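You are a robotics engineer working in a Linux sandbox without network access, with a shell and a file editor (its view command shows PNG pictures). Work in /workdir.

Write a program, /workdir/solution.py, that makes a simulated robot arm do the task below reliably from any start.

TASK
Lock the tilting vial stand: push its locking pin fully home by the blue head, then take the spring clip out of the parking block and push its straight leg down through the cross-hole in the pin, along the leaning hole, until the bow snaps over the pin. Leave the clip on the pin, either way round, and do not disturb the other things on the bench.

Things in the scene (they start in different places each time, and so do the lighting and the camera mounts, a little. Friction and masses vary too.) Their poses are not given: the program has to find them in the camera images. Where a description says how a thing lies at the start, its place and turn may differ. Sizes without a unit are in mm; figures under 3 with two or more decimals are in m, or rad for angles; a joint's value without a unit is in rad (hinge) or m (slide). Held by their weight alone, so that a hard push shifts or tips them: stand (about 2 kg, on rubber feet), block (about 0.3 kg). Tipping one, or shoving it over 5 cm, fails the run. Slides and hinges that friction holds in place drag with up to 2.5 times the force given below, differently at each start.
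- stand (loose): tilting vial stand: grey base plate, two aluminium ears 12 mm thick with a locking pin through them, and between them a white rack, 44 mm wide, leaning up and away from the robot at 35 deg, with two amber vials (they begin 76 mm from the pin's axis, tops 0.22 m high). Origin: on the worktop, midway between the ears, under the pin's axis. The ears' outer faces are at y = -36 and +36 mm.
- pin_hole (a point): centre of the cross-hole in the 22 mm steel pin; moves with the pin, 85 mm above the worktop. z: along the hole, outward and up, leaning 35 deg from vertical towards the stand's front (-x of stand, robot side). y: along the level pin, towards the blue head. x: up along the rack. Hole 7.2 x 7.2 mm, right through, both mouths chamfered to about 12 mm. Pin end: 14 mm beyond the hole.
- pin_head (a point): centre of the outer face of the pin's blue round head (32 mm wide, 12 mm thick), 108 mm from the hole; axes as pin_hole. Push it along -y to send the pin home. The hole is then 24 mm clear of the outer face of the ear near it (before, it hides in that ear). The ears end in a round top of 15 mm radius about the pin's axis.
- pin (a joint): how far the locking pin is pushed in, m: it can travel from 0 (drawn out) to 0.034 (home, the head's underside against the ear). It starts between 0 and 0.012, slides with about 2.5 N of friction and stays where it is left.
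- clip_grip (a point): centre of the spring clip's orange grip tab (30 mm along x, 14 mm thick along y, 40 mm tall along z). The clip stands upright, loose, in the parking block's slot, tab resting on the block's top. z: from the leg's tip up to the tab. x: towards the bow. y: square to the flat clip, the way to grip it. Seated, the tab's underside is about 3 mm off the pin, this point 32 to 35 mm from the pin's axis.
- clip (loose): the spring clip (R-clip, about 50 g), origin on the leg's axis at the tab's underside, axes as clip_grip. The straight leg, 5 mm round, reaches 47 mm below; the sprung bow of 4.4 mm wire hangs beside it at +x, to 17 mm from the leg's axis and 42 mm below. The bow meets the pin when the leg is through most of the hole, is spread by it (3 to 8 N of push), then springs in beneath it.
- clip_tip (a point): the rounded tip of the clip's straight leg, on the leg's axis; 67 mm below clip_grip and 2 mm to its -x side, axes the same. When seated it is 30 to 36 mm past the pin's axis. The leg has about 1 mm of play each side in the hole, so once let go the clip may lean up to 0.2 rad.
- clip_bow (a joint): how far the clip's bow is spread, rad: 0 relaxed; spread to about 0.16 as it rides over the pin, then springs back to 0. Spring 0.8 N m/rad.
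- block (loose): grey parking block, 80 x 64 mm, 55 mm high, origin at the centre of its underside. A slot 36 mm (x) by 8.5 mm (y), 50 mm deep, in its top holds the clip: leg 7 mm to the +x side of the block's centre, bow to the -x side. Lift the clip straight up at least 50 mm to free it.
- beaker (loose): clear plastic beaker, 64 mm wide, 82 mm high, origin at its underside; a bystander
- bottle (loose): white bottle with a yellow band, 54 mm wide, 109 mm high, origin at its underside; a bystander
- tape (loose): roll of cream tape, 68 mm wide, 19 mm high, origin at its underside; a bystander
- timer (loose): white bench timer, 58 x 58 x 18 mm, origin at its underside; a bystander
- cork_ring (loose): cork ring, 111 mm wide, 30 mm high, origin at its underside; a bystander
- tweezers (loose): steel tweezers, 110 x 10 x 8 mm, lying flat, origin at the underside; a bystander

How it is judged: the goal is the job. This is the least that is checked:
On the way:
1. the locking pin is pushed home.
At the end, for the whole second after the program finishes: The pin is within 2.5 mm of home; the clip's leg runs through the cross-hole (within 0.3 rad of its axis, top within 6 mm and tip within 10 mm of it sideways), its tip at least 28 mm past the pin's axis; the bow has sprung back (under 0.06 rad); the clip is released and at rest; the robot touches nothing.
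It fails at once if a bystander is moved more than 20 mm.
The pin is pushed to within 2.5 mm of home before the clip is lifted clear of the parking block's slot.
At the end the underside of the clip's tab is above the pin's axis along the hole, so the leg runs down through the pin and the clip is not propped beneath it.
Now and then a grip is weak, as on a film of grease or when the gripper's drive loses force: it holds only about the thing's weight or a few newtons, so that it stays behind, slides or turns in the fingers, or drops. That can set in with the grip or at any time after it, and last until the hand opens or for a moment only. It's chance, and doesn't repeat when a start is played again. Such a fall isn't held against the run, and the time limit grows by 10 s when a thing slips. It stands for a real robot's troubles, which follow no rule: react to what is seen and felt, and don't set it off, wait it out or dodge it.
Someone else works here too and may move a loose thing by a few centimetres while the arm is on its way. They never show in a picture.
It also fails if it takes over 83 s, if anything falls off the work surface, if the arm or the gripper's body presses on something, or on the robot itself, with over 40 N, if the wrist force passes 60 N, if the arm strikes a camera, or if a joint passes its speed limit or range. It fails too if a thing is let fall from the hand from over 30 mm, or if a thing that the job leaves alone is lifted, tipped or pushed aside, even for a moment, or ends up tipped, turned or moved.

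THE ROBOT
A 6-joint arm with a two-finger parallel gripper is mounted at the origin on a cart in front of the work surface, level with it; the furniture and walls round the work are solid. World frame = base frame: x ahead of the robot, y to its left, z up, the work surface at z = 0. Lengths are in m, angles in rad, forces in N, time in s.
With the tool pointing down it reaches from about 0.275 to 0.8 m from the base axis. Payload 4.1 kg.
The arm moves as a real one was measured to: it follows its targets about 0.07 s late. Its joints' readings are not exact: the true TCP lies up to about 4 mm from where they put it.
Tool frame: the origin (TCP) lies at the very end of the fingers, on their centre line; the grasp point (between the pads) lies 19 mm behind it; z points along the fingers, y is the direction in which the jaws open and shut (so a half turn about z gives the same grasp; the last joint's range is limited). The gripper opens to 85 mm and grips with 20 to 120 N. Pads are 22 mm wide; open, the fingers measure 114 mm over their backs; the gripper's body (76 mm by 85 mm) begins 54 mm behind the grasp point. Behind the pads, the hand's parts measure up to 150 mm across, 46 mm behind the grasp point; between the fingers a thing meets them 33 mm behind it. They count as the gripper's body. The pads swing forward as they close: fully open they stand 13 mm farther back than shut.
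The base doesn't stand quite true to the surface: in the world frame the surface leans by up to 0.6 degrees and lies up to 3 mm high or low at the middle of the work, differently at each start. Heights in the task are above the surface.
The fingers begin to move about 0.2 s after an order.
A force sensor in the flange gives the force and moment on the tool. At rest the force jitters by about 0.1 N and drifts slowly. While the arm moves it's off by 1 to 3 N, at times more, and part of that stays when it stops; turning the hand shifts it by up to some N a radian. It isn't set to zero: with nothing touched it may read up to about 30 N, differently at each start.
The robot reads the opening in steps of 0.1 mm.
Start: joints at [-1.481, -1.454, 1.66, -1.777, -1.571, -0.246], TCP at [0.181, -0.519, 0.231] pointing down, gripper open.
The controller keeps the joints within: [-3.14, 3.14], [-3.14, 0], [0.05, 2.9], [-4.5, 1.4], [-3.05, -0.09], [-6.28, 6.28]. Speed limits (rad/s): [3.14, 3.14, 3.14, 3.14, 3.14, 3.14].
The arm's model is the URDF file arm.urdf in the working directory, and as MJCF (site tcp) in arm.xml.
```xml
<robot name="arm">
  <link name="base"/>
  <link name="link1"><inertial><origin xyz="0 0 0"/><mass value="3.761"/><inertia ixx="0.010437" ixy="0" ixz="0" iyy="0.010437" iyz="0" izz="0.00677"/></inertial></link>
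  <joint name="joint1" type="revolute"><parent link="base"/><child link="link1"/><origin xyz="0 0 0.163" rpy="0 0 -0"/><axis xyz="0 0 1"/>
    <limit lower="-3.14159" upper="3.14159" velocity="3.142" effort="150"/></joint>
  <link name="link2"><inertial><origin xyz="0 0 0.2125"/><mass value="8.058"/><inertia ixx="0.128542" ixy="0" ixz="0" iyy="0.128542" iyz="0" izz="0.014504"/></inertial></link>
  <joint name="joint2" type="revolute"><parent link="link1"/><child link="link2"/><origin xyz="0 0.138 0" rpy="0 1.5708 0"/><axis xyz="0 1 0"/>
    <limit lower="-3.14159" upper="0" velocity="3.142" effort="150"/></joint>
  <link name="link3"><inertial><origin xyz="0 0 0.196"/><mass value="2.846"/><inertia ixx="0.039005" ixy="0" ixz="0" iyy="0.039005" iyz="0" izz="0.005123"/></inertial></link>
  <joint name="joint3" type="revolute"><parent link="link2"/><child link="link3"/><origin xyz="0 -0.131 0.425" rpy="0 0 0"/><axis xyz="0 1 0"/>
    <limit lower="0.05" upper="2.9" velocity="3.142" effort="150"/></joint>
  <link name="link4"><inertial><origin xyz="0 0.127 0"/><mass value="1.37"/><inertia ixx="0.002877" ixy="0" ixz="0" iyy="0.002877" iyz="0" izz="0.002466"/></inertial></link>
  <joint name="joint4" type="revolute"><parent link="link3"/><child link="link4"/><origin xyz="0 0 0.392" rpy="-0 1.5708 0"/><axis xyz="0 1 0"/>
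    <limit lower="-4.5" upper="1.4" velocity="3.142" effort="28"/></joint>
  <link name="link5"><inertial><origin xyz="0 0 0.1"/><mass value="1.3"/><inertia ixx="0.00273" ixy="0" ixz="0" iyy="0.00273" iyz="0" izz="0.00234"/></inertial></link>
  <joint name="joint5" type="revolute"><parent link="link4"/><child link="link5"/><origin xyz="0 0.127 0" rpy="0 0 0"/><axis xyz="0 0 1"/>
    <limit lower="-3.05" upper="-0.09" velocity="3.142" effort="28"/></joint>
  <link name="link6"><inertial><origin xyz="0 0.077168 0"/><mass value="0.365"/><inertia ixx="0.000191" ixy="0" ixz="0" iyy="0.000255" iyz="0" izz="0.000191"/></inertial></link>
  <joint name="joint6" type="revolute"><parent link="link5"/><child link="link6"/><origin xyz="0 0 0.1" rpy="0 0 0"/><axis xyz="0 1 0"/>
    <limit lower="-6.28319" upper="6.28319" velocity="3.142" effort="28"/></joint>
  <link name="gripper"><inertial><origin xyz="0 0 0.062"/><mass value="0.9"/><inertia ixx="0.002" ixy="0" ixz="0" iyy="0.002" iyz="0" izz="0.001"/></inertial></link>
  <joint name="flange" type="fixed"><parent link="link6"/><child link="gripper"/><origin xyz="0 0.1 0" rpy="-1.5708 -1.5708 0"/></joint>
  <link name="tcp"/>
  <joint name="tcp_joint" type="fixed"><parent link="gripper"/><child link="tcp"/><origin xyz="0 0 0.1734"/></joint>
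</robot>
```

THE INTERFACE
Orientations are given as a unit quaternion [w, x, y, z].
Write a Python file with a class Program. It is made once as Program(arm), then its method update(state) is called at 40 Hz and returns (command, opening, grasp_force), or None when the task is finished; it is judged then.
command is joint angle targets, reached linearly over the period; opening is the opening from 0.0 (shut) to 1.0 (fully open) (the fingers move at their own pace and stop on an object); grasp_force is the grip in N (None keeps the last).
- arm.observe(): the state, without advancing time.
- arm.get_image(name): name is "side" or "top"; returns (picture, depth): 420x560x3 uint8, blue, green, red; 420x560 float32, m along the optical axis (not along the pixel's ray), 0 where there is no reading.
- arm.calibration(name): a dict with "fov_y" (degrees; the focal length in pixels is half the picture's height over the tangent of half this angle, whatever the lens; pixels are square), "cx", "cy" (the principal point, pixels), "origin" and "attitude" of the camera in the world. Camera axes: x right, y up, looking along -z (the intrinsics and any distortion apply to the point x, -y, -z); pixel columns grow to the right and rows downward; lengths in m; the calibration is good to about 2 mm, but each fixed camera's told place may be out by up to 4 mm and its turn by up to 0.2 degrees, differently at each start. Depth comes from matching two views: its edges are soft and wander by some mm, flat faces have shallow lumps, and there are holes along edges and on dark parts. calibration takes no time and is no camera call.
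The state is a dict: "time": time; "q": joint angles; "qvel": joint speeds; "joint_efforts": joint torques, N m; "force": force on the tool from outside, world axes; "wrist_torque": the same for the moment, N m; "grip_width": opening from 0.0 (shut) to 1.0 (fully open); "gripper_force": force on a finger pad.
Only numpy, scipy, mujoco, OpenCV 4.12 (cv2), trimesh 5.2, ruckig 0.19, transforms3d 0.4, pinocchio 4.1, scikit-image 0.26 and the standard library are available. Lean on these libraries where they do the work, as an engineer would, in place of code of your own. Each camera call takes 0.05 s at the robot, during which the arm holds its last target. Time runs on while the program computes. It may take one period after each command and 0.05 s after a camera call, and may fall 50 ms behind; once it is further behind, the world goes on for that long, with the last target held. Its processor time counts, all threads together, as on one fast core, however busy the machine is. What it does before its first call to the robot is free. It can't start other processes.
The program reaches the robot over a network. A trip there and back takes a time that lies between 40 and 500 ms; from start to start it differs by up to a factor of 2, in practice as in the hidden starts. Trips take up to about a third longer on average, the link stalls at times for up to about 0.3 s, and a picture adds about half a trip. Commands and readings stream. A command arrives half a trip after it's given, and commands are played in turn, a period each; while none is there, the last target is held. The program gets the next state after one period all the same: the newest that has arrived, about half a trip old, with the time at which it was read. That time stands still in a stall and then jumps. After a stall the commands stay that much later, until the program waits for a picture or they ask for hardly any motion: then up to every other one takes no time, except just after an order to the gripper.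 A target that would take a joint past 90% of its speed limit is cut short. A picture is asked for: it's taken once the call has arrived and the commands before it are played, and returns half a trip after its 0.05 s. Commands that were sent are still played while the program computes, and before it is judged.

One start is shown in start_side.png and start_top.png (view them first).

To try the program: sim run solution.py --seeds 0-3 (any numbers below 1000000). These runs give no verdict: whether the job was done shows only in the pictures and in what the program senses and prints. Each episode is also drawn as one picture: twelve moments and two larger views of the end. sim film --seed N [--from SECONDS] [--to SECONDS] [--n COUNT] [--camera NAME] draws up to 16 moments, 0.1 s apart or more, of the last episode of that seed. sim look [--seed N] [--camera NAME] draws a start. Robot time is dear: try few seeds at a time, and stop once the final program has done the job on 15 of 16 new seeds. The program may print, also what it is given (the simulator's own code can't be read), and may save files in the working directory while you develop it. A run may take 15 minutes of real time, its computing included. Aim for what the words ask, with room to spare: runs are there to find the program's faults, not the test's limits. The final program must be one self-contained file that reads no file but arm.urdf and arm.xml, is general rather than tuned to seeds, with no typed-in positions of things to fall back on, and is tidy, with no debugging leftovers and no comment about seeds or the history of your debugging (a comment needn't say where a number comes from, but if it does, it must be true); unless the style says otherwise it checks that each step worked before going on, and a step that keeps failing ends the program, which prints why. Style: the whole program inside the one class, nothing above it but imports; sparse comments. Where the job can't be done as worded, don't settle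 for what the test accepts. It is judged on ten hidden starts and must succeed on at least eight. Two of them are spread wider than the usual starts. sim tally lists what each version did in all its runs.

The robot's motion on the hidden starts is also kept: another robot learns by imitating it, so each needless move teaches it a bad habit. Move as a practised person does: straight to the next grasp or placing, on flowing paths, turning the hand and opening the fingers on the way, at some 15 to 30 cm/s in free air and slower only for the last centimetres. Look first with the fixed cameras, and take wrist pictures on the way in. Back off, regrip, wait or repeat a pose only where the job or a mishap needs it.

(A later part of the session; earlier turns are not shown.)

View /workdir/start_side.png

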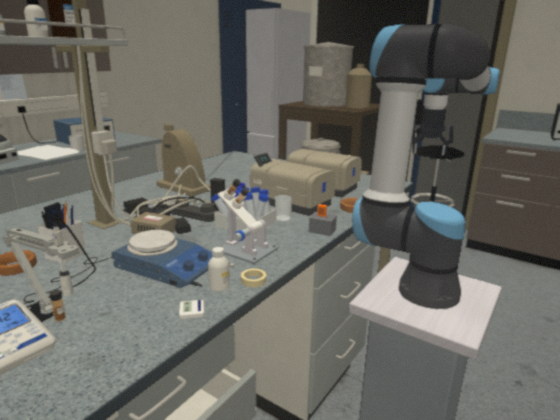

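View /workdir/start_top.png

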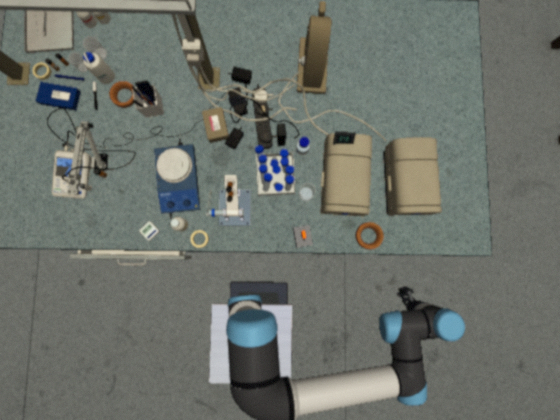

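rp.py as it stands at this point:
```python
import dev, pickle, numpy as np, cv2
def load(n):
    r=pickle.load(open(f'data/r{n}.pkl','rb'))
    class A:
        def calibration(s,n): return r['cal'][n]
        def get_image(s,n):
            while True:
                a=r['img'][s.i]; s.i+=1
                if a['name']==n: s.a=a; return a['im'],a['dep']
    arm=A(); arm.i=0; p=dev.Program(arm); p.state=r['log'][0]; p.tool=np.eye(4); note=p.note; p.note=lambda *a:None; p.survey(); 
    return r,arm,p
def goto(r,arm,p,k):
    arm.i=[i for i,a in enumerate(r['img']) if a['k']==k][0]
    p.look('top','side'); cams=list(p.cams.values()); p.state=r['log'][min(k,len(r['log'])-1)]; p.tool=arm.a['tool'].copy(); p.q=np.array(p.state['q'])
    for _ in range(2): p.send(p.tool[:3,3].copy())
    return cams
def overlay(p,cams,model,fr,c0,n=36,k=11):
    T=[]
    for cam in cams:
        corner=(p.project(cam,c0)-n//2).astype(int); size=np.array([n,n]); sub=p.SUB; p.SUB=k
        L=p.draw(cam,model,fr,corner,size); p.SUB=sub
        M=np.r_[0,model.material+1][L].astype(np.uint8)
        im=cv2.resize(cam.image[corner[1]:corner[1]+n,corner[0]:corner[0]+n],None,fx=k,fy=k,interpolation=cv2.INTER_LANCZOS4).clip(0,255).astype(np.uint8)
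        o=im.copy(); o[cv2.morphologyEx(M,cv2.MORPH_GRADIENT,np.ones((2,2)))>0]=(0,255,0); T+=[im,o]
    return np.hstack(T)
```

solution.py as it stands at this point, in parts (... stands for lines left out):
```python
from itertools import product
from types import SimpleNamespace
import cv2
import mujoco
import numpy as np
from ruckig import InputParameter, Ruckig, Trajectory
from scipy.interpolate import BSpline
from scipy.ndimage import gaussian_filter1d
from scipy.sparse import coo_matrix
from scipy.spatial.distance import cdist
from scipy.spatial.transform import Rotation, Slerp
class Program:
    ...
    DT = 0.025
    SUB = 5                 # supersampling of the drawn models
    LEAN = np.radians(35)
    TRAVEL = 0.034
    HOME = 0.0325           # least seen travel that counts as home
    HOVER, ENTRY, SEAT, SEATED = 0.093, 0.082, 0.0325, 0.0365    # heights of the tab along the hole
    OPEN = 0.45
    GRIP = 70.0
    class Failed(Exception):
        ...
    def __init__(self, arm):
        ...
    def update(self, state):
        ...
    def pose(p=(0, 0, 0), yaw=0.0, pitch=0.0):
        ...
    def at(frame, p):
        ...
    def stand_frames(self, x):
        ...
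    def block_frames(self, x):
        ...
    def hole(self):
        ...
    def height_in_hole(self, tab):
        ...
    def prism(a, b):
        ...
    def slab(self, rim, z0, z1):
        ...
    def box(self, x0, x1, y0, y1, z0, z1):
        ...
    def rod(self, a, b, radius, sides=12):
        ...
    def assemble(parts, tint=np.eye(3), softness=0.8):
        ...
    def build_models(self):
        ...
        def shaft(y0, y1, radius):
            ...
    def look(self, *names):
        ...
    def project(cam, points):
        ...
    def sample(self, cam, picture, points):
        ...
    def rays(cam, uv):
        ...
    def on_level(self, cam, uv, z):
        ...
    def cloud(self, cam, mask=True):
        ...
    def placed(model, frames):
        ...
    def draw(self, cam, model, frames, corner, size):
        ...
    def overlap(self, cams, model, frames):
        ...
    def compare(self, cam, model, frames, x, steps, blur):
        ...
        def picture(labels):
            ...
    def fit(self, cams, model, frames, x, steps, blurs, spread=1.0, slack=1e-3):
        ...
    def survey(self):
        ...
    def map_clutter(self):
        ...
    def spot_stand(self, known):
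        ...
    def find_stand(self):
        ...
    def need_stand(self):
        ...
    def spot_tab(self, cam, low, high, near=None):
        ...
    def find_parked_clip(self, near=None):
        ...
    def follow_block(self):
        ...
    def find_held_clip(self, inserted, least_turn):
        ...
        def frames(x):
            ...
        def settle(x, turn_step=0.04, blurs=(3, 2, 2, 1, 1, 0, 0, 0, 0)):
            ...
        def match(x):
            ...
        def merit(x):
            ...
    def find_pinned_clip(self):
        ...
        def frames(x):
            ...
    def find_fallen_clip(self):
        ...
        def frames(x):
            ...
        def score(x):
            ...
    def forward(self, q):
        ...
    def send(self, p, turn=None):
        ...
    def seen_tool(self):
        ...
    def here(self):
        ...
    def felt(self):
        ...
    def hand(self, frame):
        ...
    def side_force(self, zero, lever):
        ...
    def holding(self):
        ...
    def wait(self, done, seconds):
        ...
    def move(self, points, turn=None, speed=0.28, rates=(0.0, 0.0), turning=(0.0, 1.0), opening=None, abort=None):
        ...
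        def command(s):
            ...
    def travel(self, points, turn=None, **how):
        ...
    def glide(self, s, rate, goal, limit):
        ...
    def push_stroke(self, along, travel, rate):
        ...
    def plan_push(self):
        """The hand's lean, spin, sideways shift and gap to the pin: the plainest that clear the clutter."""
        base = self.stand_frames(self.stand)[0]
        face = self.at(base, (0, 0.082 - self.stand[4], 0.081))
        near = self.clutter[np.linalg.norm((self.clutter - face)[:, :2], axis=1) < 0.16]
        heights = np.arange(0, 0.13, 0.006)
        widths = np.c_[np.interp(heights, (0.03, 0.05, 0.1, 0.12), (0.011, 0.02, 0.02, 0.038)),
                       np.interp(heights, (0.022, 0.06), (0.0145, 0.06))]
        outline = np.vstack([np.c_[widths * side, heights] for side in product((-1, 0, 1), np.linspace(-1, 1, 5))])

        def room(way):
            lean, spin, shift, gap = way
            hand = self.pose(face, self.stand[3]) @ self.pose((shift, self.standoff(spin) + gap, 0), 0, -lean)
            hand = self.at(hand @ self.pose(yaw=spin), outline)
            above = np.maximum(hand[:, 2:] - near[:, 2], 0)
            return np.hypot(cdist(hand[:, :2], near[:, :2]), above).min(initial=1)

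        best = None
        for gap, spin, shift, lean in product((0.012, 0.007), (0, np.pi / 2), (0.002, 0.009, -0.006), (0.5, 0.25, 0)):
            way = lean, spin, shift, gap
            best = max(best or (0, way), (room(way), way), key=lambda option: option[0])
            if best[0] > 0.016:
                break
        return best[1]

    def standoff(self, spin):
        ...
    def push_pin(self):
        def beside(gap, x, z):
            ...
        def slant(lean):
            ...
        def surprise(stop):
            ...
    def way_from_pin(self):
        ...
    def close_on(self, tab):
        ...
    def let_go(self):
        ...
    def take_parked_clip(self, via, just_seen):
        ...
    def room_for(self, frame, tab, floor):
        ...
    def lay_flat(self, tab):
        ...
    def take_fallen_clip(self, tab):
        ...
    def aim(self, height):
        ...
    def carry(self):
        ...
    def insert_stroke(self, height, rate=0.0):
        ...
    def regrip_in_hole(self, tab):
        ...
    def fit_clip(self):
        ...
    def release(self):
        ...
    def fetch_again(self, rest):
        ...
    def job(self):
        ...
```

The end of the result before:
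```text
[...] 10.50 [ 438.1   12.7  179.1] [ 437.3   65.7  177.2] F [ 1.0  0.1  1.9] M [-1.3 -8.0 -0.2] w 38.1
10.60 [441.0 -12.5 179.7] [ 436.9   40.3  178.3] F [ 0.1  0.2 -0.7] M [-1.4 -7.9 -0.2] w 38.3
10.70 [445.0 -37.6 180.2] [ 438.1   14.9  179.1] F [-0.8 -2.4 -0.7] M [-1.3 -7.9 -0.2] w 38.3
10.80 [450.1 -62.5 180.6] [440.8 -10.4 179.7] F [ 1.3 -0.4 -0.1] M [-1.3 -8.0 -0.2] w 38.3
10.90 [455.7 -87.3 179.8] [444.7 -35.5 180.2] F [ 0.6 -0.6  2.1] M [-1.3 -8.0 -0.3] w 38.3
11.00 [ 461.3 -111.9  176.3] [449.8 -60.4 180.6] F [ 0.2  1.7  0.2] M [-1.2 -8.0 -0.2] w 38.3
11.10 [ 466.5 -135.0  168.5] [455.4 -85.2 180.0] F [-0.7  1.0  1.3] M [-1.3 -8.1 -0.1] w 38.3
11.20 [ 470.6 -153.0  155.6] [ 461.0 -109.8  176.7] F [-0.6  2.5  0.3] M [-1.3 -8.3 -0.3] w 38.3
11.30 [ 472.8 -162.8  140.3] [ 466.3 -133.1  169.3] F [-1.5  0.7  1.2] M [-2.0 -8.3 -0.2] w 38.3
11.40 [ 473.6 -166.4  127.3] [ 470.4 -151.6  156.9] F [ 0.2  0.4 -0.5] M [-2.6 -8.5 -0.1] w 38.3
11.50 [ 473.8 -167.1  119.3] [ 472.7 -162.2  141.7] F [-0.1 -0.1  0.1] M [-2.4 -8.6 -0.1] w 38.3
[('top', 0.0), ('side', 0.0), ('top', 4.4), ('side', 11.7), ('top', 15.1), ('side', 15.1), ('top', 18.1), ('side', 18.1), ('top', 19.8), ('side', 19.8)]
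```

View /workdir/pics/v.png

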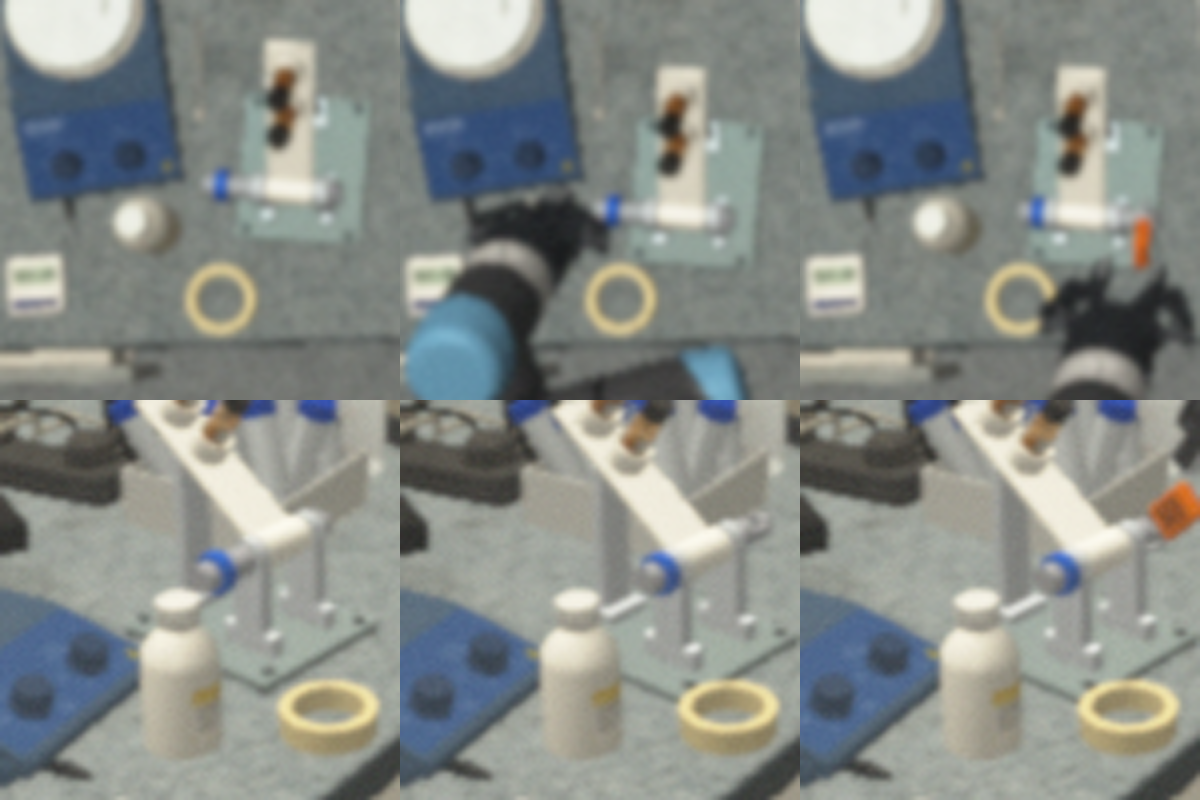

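```bash
cd /workdir && export OMP_NUM_THREADS=1 OPENBLAS_NUM_THREADS=1; cat > t14.py <<'E'
from rp import *
import solution,inspect,textwrap
src=textwrap.dedent(inspect.getsource(solution.Program.plan_push)).replace("return best[1]","return best,[(w,round(room(w)*1e3,1)) for w in product((.5,.25,0),(0,),(.002,.009,-.006),(.012,.007))]")
ns=dict(vars(solution)); exec(src,ns)
r,arm,p=load(63651); b,d=ns['plan_push'](p); print(b); print(*d,sep='\n')
c=p.at(np.linalg.inv(p.stand_frames(p.stand)[0]),p.clutter)*1000
print(p.stand)
print('x\\y',*['%4d'%y for y in range(176,80,-6)])
for x in range(54,-66,-6): print('%3d'%x,*['%4d'%c[(abs(c[:,0]-x)<3)&(abs(c[:,1]-y)<3),2].max(initial=0) for y in range(176,80,-6)])
E
python t14.py
```

```text
(np.float64(0.016584688284352108), (0, 1.5707963267948966, 0.009, 0.012))
((0.5, 0, 0.002, 0.012), np.float64(10.9))
((0.5, 0, 0.002, 0.007), np.float64(10.9))
((0.5, 0, 0.009, 0.012), np.float64(10.6))
((0.5, 0, 0.009, 0.007), np.float64(11.6))
((0.5, 0, -0.006, 0.012), np.float64(10.6))
((0.5, 0, -0.006, 0.007), np.float64(10.4))
((0.25, 0, 0.002, 0.012), np.float64(13.0))
((0.25, 0, 0.002, 0.007), np.float64(12.9))
((0.25, 0, 0.009, 0.012), np.float64(13.1))
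((0.25, 0, 0.009, 0.007), np.float64(13.6))
((0.25, 0, -0.006, 0.012), np.float64(13.2))
((0.25, 0, -0.006, 0.007), np.float64(13.1))
((0, 0, 0.002, 0.012), np.float64(15.3))
((0, 0, 0.002, 0.007), np.float64(15.4))
((0, 0, 0.009, 0.012), np.float64(15.1))
((0, 0, 0.009, 0.007), np.float64(16.2))
((0, 0, -0.006, 0.012), np.float64(15.7))
((0, 0, -0.006, 0.007), np.float64(15.8))
[ 0.6034  0.1124  0.0009 -0.1485  0.0048]
x\y  176  170  164  158  152  146  140  134  128  122  116  110  104   98   92   86
 54   91   88   86   83   75   68   59    0    0    0    0    0    0    0    0    0
 48   81   91   86   86   84   66   60   49    0    0    0    0    0    0    0    0
 42   90   91   87   87   83   75   65   50    0    0    0    0    0    0    0    0
 36   94   88   86   92   89   66   60   61    0    0    0    0    0    0    0    0
 30   89   91   86   91   69   65   57   60   43    0    0    0    0    0    0    0
 24   92   92   89   79   69   64   60   60   55    0    0    0    0    0    0    0
 18   89   86   81   75   68   64   58   65   60    0    0    0   33    0    0    0
 12   86   84   81   70   59   61   65   66   61    0    0    0   36    0    0    0
  6   84   84   71   67   62   65   62   63   64   55    0   32    0    0    0    0
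  0   87   73   60   60   60   60   66   65   59   57    0    0    0    0    0    0
 -6   67   60   62   63   56   64   64   65   65   61    0    0    0    0    0    0
-12   63   64   61   63   61   60   66   63   66   58   36    0    0    0    0    0
-18   60   65   57   62   60   66   65   62   63   59   48   32    0    0    0    0
-24   64   61   59   61   59   67   63   56   61   60   60   47    0    0    0    0
-30   67   66   64   62   60   64   61   62   56   52   55   46    0    0    0    0
-36   63   65   64   57   60   58   62   57   58   55   57   47    0    0    0    0
-42   64   64   59   55   55   52   59   50   54   51   49   45   33    0    0    0
-48   59   56   60   58   55   49   50   51   49   53   48   47    0    0    0    0
-54   53   55   60   47   49   53   49   49   46   46   46   45   36    0    0    0
-60   60   58   50   56   55   49   50   43   49   45   48   49   35    0    0    0
```

```bash
cd /workdir && sed -i 's/if best\[0\] > 0.016:/if best[0] > 0.013:/' solution.py && python -m pyflakes solution.py 2>/dev/null; sim run solution.py --seeds 200-203
```

```text
seed 200: ran (21.2 s, 1.04 s of it while the program computed)
  peaks (forces smoothed over 0.04 s; joint_speed as a share of its limit): {'wrist_N': 9.28, 'joint_speed': 0.43}
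  printed:
    The clip is not in the hand; fetching it again.
    Done: pin home, clip seated (tab 28 mm from the pin's axis, lean 0.19 rad).
seed 201: ran (18.24 s, 0.65 s of it while the program computed)
  peaks (forces smoothed over 0.04 s; joint_speed as a share of its limit): {'wrist_N': 10.3, 'joint_speed': 0.49}
  printed:
    Done: pin home, clip seated (tab 28 mm from the pin's axis, lean 0.17 rad).
seed 202: ran (17.74 s, 0.86 s of it while the program computed)
  peaks (forces smoothed over 0.04 s; joint_speed as a share of its limit): {'wrist_N': 13.01, 'joint_speed': 0.43}
  printed:
    Done: pin home, clip seated (tab 30 mm from the pin's axis, lean 0.14 rad).
seed 203: ran (20.1 s, 0.76 s of it while the program computed)
  peaks (forces smoothed over 0.04 s; joint_speed as a share of its limit): {'wrist_N': 13.83, 'joint_speed': 0.42}; upsets: ['stand was moved 23 mm at 4.2 s']
  printed:
    Done: pin home, clip seated (tab 29 mm from the pin's axis, lean 0.18 rad).
seed 200 drawn, picture: /workdir/pics/film_48_200.png
seed 201 drawn, picture: /workdir/pics/film_48_201.png
seed 202 drawn, picture: /workdir/pics/film_48_202.png
seed 203 drawn, picture: /workdir/pics/film_48_203.png
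4 run
```

View /workdir/pics/film_48_200.png

```bash
cd /workdir && sim run solution.py --seeds 204-207
```

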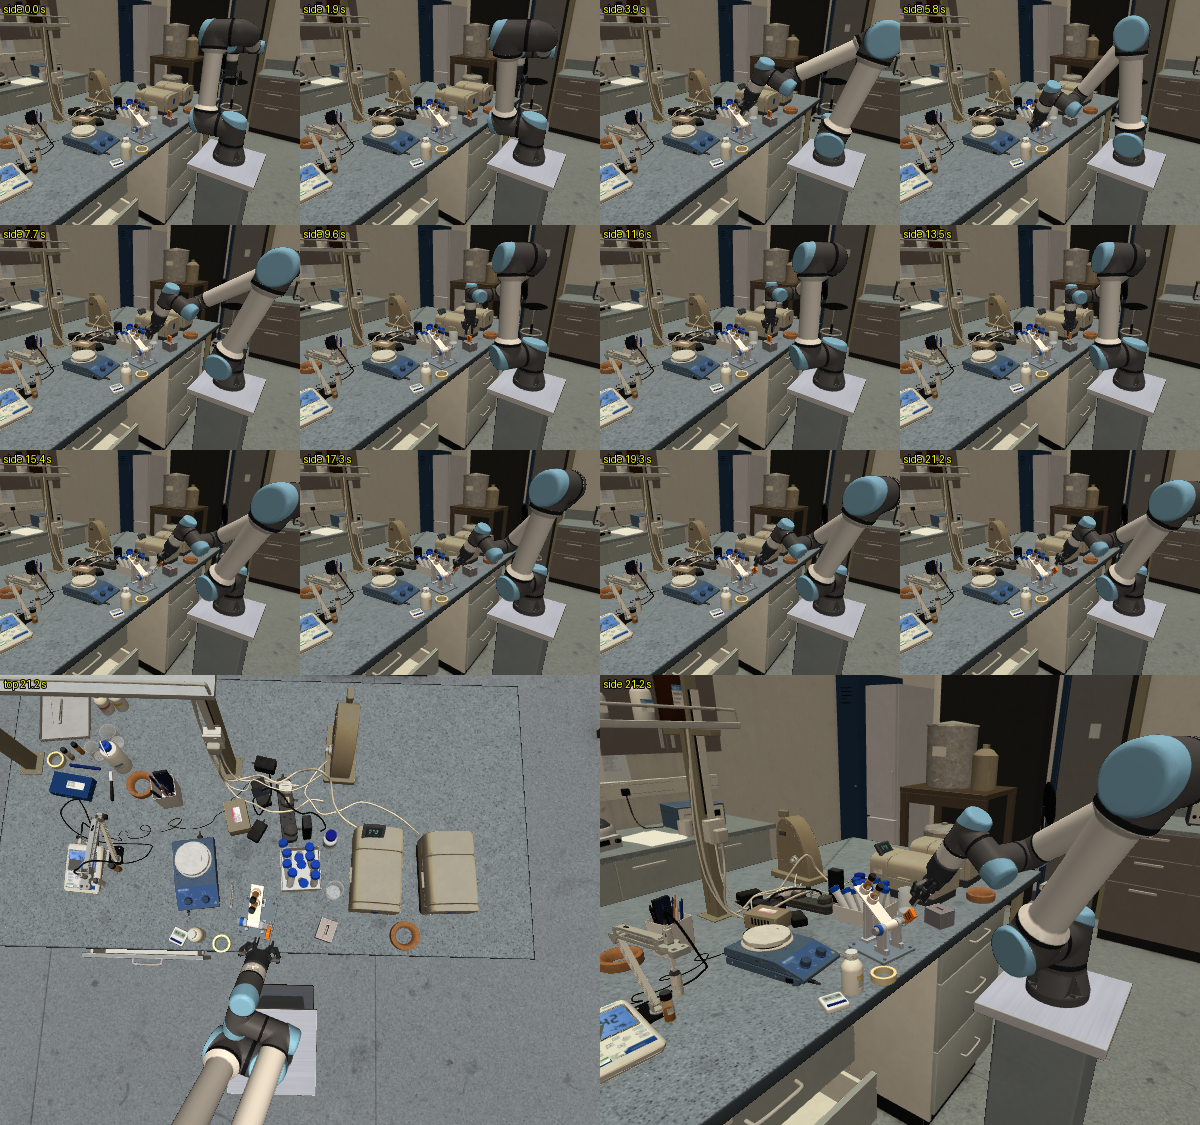

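```text
seed 204: ran (19.49 s, 0.72 s of it while the program computed)
  peaks (forces smoothed over 0.04 s; joint_speed as a share of its limit): {'wrist_N': 9.53, 'joint_speed': 0.4}
  printed:
    Done: pin home, clip seated (tab 28 mm from the pin's axis, lean 0.16 rad).
seed 205: ran (19.2 s, 1.09 s of it while the program computed)
  peaks (forces smoothed over 0.04 s; joint_speed as a share of its limit): {'wrist_N': 11.34, 'joint_speed': 0.54}; upsets: ['stand was moved 21 mm at 3.7 s']
  printed:
    Done: pin home, clip seated (tab 29 mm from the pin's axis, lean 0.19 rad).
seed 206: ran (19.28 s, 1.08 s of it while the program computed)
  peaks (forces smoothed over 0.04 s; joint_speed as a share of its limit): {'wrist_N': 13.09, 'joint_speed': 0.39}; upsets: ['stand was moved 22 mm at 4.5 s']
  printed:
    Done: pin home, clip seated (tab 29 mm from the pin's axis, lean 0.17 rad).
seed 207: ran (17.68 s, 0.62 s of it while the program computed)
  peaks (forces smoothed over 0.04 s; joint_speed as a share of its limit): {'wrist_N': 13.73, 'joint_speed': 0.45}; upsets: ['stand was moved 16 mm at 2.6 s']
  printed:
    Done: pin home, clip seated (tab 29 mm from the pin's axis, lean 0.14 rad).
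seed 204 drawn, picture: /workdir/pics/film_52_204.png
seed 205 drawn, picture: /workdir/pics/film_52_205.png
seed 206 drawn, picture: /workdir/pics/film_52_206.png
seed 207 drawn, picture: /workdir/pics/film_52_207.png
4 run
```

```bash
cd /workdir && sim run solution.py --seeds 208-211
```

```text
seed 208: ran (20.09 s, 0.78 s of it while the program computed)
  peaks (forces smoothed over 0.04 s; joint_speed as a share of its limit): {'wrist_N': 11.17, 'joint_speed': 0.56}
  printed:
    Done: pin home, clip seated (tab 28 mm from the pin's axis, lean 0.18 rad).
seed 209: ran (21.43 s, 0.78 s of it while the program computed)
  peaks (forces smoothed over 0.04 s; joint_speed as a share of its limit): {'wrist_N': 12.12, 'joint_speed': 0.55}
  printed:
    The clip is not in the hand; fetching it again.
    Done: pin home, clip seated (tab 31 mm from the pin's axis, lean 0.18 rad).
seed 210: ran (18.21 s, 0.84 s of it while the program computed)
  peaks (forces smoothed over 0.04 s; joint_speed as a share of its limit): {'wrist_N': 10.29, 'joint_speed': 0.56}; upsets: ['stand was moved 23 mm at 3.8 s']
  printed:
    Done: pin home, clip seated (tab 29 mm from the pin's axis, lean 0.16 rad).
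seed 211: ran (19.19 s, 0.64 s of it while the program computed)
  peaks (forces smoothed over 0.04 s; joint_speed as a share of its limit): {'wrist_N': 9.94, 'joint_speed': 0.47}; upsets: ['stand was moved 22 mm at 4.0 s']
  printed:
    Done: pin home, clip seated (tab 30 mm from the pin's axis, lean 0.18 rad).
seed 208 drawn, picture: /workdir/pics/film_56_208.png
seed 209 drawn, picture: /workdir/pics/film_56_209.png
seed 210 drawn, picture: /workdir/pics/film_56_210.png
seed 211 drawn, picture: /workdir/pics/film_56_211.png
4 run
```

```bash
cd /workdir && sim run solution.py --seeds 212-215
```

```text
seed 212: ran (18.92 s, 1.44 s of it while the program computed)
  peaks (forces smoothed over 0.04 s; joint_speed as a share of its limit): {'wrist_N': 50.37, 'joint_speed': 0.51}
  printed:
    Done: pin home, clip seated (tab 28 mm from the pin's axis, lean 0.17 rad).
seed 213: ran (18.31 s, 0.63 s of it while the program computed)
  peaks (forces smoothed over 0.04 s; joint_speed as a share of its limit): {'wrist_N': 10.54, 'joint_speed': 0.55}
  printed:
    Done: pin home, clip seated (tab 28 mm from the pin's axis, lean 0.19 rad).
seed 214: ran (19.65 s, 0.97 s of it while the program computed)
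  peaks (forces smoothed over 0.04 s; joint_speed as a share of its limit): {'wrist_N': 13.85, 'joint_speed': 0.5}; upsets: ['stand was moved 24 mm at 3.4 s']
  printed:
    Done: pin home, clip seated (tab 28 mm from the pin's axis, lean 0.16 rad).
seed 215: ran (20.05 s, 1.01 s of it while the program computed)
  peaks (forces smoothed over 0.04 s; joint_speed as a share of its limit): {'wrist_N': 8.89, 'joint_speed': 0.39}; upsets: ['stand was moved 25 mm at 3.6 s']
  printed:
    Done: pin home, clip seated (tab 29 mm from the pin's axis, lean 0.12 rad).
seed 212 drawn, picture: /workdir/pics/film_60_212.png
seed 213 drawn, picture: /workdir/pics/film_60_213.png
seed 214 drawn, picture: /workdir/pics/film_60_214.png
seed 215 drawn, picture: /workdir/pics/film_60_215.png
4 run
```

View /workdir/pics/film_60_212.png

```bash
cd /workdir && sim run dev.py --seeds 212
```

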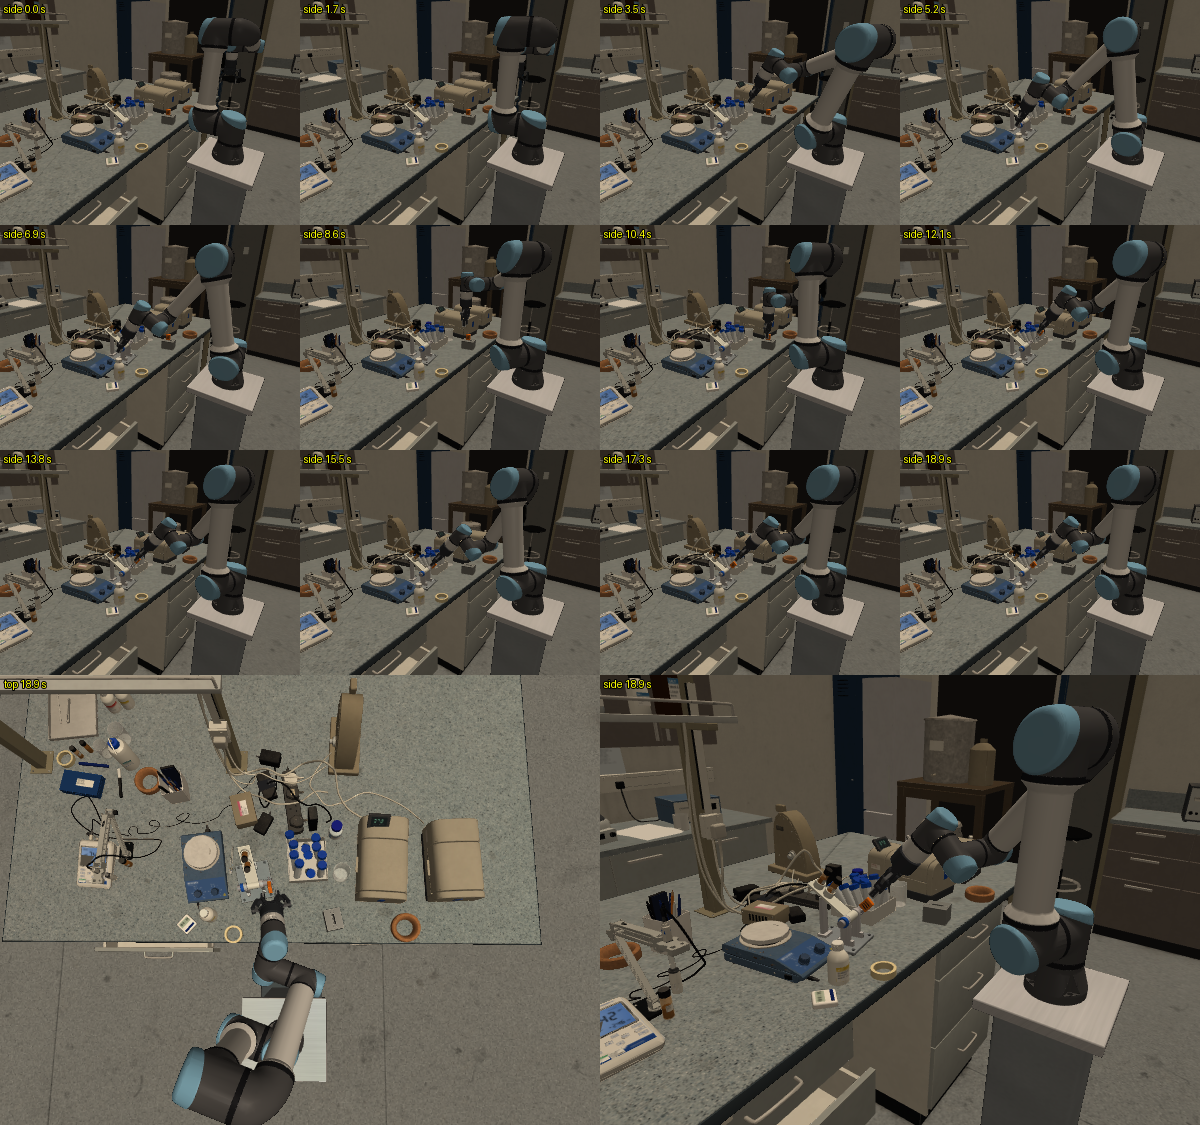

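```text
seed 212: ran (18.33 s, 0.84 s of it while the program computed)
  peaks (forces smoothed over 0.04 s; joint_speed as a share of its limit): {'wrist_N': 48.67, 'joint_speed': 0.51}
  printed:
    Done: pin home, clip seated (tab 29 mm from the pin's axis, lean 0.17 rad).
    rec 2279
seed 212 drawn, picture: /workdir/pics/film_61_212.png
1 run
```

```bash
cd /workdir && export OMP_NUM_THREADS=1 OPENBLAS_NUM_THREADS=1; cat > t15.py <<'E'
import pickle,sys,numpy as np
np.set_printoptions(precision=1,suppress=True,linewidth=200,sign=' ',floatmode='fixed')
r=pickle.load(open(f'data/r{sys.argv[1]}.pkl','rb')); L=r['log']
F=np.array([s['force'] for s in L]); f0=np.median(F,0); n=np.linalg.norm(F-f0,axis=1); k=n.argmax()
for s in L[k-20:k+24]:
    print('%.2f'%s['time'],s['tool'][:3,3]*1000,s['meas'][:3,3]*1000,'F',(s['force']-f0),'M',(s['wrist_torque']-L[k-20]['wrist_torque'])*10,'w %.1f gf %.1f'%(s['grip_width']*85,s['gripper_force']))
print([(a['name'],round(a['t'],1)) for a in r['img']]); print(L[k]['meas'].round(3)*1000)
E
python t15.py 2279; cat rp.py
```

```text
14.43 [ 563.6   52.1  111.7] [ 560.3   51.4  116.5] F [ 0.2 -0.5 -0.9] M [ 0.0  0.0  0.0] w 12.9 gf 68.3
14.45 [ 564.2   52.2  110.9] [ 560.8   51.5  115.8] F [ 0.2 -0.2 -0.5] M [ 0.2 -0.7 -0.1] w 12.9 gf 68.3
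14.47 [ 564.7   52.3  110.2] [ 561.3   51.6  115.0] F [-0.2  0.6 -0.1] M [ 0.3 -1.2 -0.2] w 12.9 gf 68.3
14.50 [ 565.2   52.4  109.4] [ 561.9   51.7  114.2] F [ 0.6  0.0 -0.8] M [ 0.3 -1.9  0.0] w 12.9 gf 68.3
14.53 [ 565.7   52.5  108.6] [ 562.4   51.8  113.5] F [ 0.7  0.3 -1.0] M [ 0.4 -2.1 -0.2] w 12.9 gf 68.3
14.55 [ 566.3   52.6  107.9] [ 562.9   51.9  112.7] F [-0.1  0.2 -0.0] M [ 0.6 -2.2 -0.1] w 12.9 gf 68.3
14.57 [ 566.8   52.7  107.1] [ 563.5   52.0  112.0] F [ 0.0 -0.3  0.7] M [ 0.7 -2.7 -0.1] w 12.9 gf 68.3
14.60 [ 567.3   52.8  106.3] [ 564.0   52.1  111.2] F [-0.3 -0.1  0.3] M [ 0.7 -2.5 -0.2] w 12.9 gf 68.3
14.62 [ 567.9   52.9  105.6] [ 564.5   52.2  110.4] F [ 0.5  0.1 -0.1] M [ 0.6 -2.7 -0.2] w 12.9 gf 68.3
14.65 [ 568.4   53.0  104.8] [ 565.1   52.3  109.7] F [ 0.6 -0.3  0.5] M [ 0.7 -2.9 -0.0] w 12.9 gf 68.3
14.68 [ 568.9   53.1  104.1] [ 565.6   52.4  108.9] F [ 0.1  0.1 -0.0] M [ 0.6 -3.0 -0.2] w 12.9 gf 68.3
14.70 [ 569.3   53.2  103.4] [ 566.1   52.5  108.1] F [ 0.6  0.3 -0.5] M [ 0.6 -3.0 -0.1] w 12.9 gf 68.3
14.72 [ 569.8   53.3  102.8] [ 566.6   52.7  107.4] F [ 0.7  0.4 -0.7] M [ 0.8 -3.1 -0.1] w 12.9 gf 68.3
14.75 [ 570.2   53.3  102.2] [ 567.2   52.8  106.6] F [-1.4 -0.6  2.4] M [ 0.7 -1.9  0.2] w 12.9 gf 68.7
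14.78 [ 570.3   53.4  102.1] [ 567.8   52.8  106.0] F [-17.2  -3.0  16.3] M [  0.1  11.1   2.0] w 12.9 gf 71.7
14.80 [ 570.2   53.4  102.1] [ 568.3   52.8  105.6] F [-20.1  -4.7  19.8] M [-4.2 13.2 -0.9] w 12.9 gf 72.4
14.82 [ 570.2   53.3  102.1] [ 569.0   52.6  105.1] F [-26.6 -10.6  27.2] M [-15.6  17.3  -8.4] w 12.9 gf 73.9
14.85 [ 570.1   53.3  102.4] [ 569.6   52.4  104.8] F [-26.8  -9.0  32.1] M [-11.3  10.4  -6.5] w 12.9 gf 74.3
14.88 [ 569.8   53.2  102.8] [ 570.2   52.4  104.7] F [-28.5  -9.6  35.9] M [-11.0   9.1  -6.2] w 12.9 gf 75.1
14.90 [ 569.5   53.2  103.4] [ 570.8   52.4  104.6] F [-29.2  -9.2  38.3] M [-10.3   8.8  -5.9] w 12.9 gf 75.4
14.93 [ 569.2   53.1  104.0] [ 571.1   52.4  104.6] F [-30.3  -9.3  39.1] M [-10.1   8.9  -5.9] w 12.9 gf 75.6
14.95 [ 568.8   53.0  104.7] [ 571.2   52.4  104.6] F [-29.9  -9.3  38.1] M [-10.3   9.0  -5.9] w 12.9 gf 75.5
14.97 [ 568.5   52.9  105.2] [ 571.2   52.4  104.7] F [-26.9  -8.6  35.4] M [-9.6  7.3 -5.7] w 12.9 gf 75.3
15.00 [ 568.2   52.8  105.7] [ 571.0   52.3  104.8] F [-19.8  -7.9  28.7] M [-9.7  1.1 -6.6] w 12.9 gf 74.0
15.03 [ 568.1   52.8  105.9] [ 570.8   52.3  105.0] F [-10.5  -6.4  20.2] M [-9.4 -6.6 -7.4] w 12.9 gf 72.1
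15.05 [ 568.1   52.8  106.0] [ 570.4   52.3  105.2] F [-2.7 -5.9 12.1] M [ -9.1 -11.5  -7.8] w 12.9 gf 70.5
15.07 [ 568.1   52.8  106.0] [ 570.0   52.3  105.4] F [ 3.0 -4.5  4.7] M [ -8.9 -15.4  -8.2] w 12.9 gf 69.1
15.53 [ 568.1   52.8  106.0] [ 568.7   52.7  106.9] F [ 6.6  1.2  2.8] M [  2.4 -21.2  -1.3] w 12.9 gf 68.1
15.56 [ 568.1   52.8  106.0] [ 568.7   52.7  106.9] F [ 6.5  1.0  2.7] M [  2.4 -21.4  -1.5] w 12.9 gf 68.1
15.58 [ 568.1   52.8  106.0] [ 568.7   52.7  106.9] F [ 6.6  1.1  2.9] M [  2.3 -21.3  -1.4] w 12.9 gf 68.1
15.61 [ 568.1   52.8  106.0] [ 568.7   52.7  106.9] F [ 6.7  1.0  2.8] M [  2.4 -21.4  -1.3] w 12.9 gf 68.1
15.63 [ 568.1   52.8  106.0] [ 568.7   52.7  106.9] F [ 6.6  0.9  2.8] M [  2.3 -21.3  -1.5] w 12.9 gf 68.1
15.66 [ 568.1   52.8  106.0] [ 568.7   52.7  106.8] F [ 6.8  0.9  2.9] M [  2.3 -21.4  -1.5] w 12.9 gf 68.1
15.68 [ 568.1   52.8  106.0] [ 568.7   52.7  106.9] F [ 6.5  1.1  2.9] M [  2.4 -21.3  -1.5] w 12.9 gf 68.1
15.71 [ 568.1   52.8  106.0] [ 568.7   52.7  106.9] F [ 6.6  1.1  2.8] M [  2.4 -21.3  -1.5] w 12.9 gf 68.1
15.73 [ 568.1   52.8  106.0] [ 568.6   52.7  106.8] F [ 6.6  1.1  2.9] M [  2.4 -21.2  -1.4] w 12.9 gf 68.1
15.76 [ 568.1   52.8  106.0] [ 568.7   52.7  106.9] F [ 6.6  1.2  3.0] M [  2.4 -21.2  -1.4] w 12.9 gf 68.1
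15.78 [ 568.1   52.8  106.0] [ 568.6   52.7  106.8] F [ 6.4  1.8  3.4] M [  4.5 -21.6   0.0] w 13.5 gf 33.9
15.81 [ 568.1   52.8  106.0] [ 568.5   52.7  106.6] F [ 0.6  1.4 -0.8] M [ 1.0 -1.8  0.1] w 16.5 gf 0.0
15.83 [ 568.1   52.8  106.0] [ 568.2   52.7  106.3] F [ 0.5  1.0 -0.5] M [ 0.8 -1.6  0.1] w 20.0 gf 0.0
15.86 [ 568.0   52.8  106.0] [ 568.1   52.8  106.1] F [ 0.4  0.8 -0.8] M [ 0.8 -1.7  0.2] w 23.7 gf 0.0
15.88 [ 568.0   52.8  106.1] [ 568.1   52.8  106.0] F [ 0.5  0.3 -0.7] M [ 0.8 -2.0  0.3] w 27.5 gf 0.0
15.91 [ 567.9   52.7  106.3] [ 568.1   52.8  106.0] F [ 0.6  0.7 -0.6] M [ 0.8 -2.0  0.3] w 31.2 gf 0.0
15.93 [ 567.6   52.7  106.6] [ 568.1   52.8  106.0] F [ 0.7  0.4 -0.5] M [ 0.9 -2.0  0.2] w 34.8 gf 0.0
[('top', 0.0), ('side', 0.0), ('top', 4.2), ('side', 8.6), ('top', 11.9), ('side', 11.9), ('top', 15.1), ('side', 15.1), ('top', 16.6), ('side', 16.6)]
[[ 801.0  188.0  568.0  571.0]
 [ 155.0 -982.0  105.0   52.0]
 [ 578.0    4.0 -816.0  105.0]
 [   0.0    0.0    0.0 1000.0]]
import dev, pickle, numpy as np, cv2
def load(n):
    r=pickle.load(open(f'data/r{n}.pkl','rb'))
    class A:
        def calibration(s,n): return r['cal'][n]
        def get_image(s,n):
            while True:
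                a=r['img'][s.i]; s.i+=1
                if a['name']==n: s.a=a; return a['im'],a['dep']
    arm=A(); arm.i=0; p=dev.Program(arm); p.state=r['log'][0]; p.tool=np.eye(4); note=p.note; p.note=lambda *a:None; p.survey(); 
    return r,arm,p
def goto(r,arm,p,k):
    arm.i=[i for i,a in enumerate(r['img']) if a['k']==k][0]
    p.look('top','side'); cams=list(p.cams.values()); p.state=r['log'][min(k,len(r['log'])-1)]; p.tool=arm.a['tool'].copy(); p.q=np.array(p.state['q'])
    for _ in range(2): p.send(p.tool[:3,3].copy())
    return cams
def overlay(p,cams,model,fr,c0,n=36,k=11):
    T=[]
    for cam in cams:
        corner=(p.project(cam,c0)-n//2).astype(int); size=np.array([n,n]); sub=p.SUB; p.SUB=k
        L=p.draw(cam,model,fr,corner,size); p.SUB=sub
        M=np.r_[0,model.material+1][L].astype(np.uint8)
        im=cv2.resize(cam.image[corner[1]:corner[1]+n,corner[0]:corner[0]+n],None,fx=k,fy=k,interpolation=cv2.INTER_LANCZOS4).clip(0,255).astype(np.uint8)
        o=im.copy(); o[cv2.morphologyEx(M,cv2.MORPH_GRADIENT,np.ones((2,2)))>0]=(0,255,0); T+=[im,o]
    return np.hstack(T)
```

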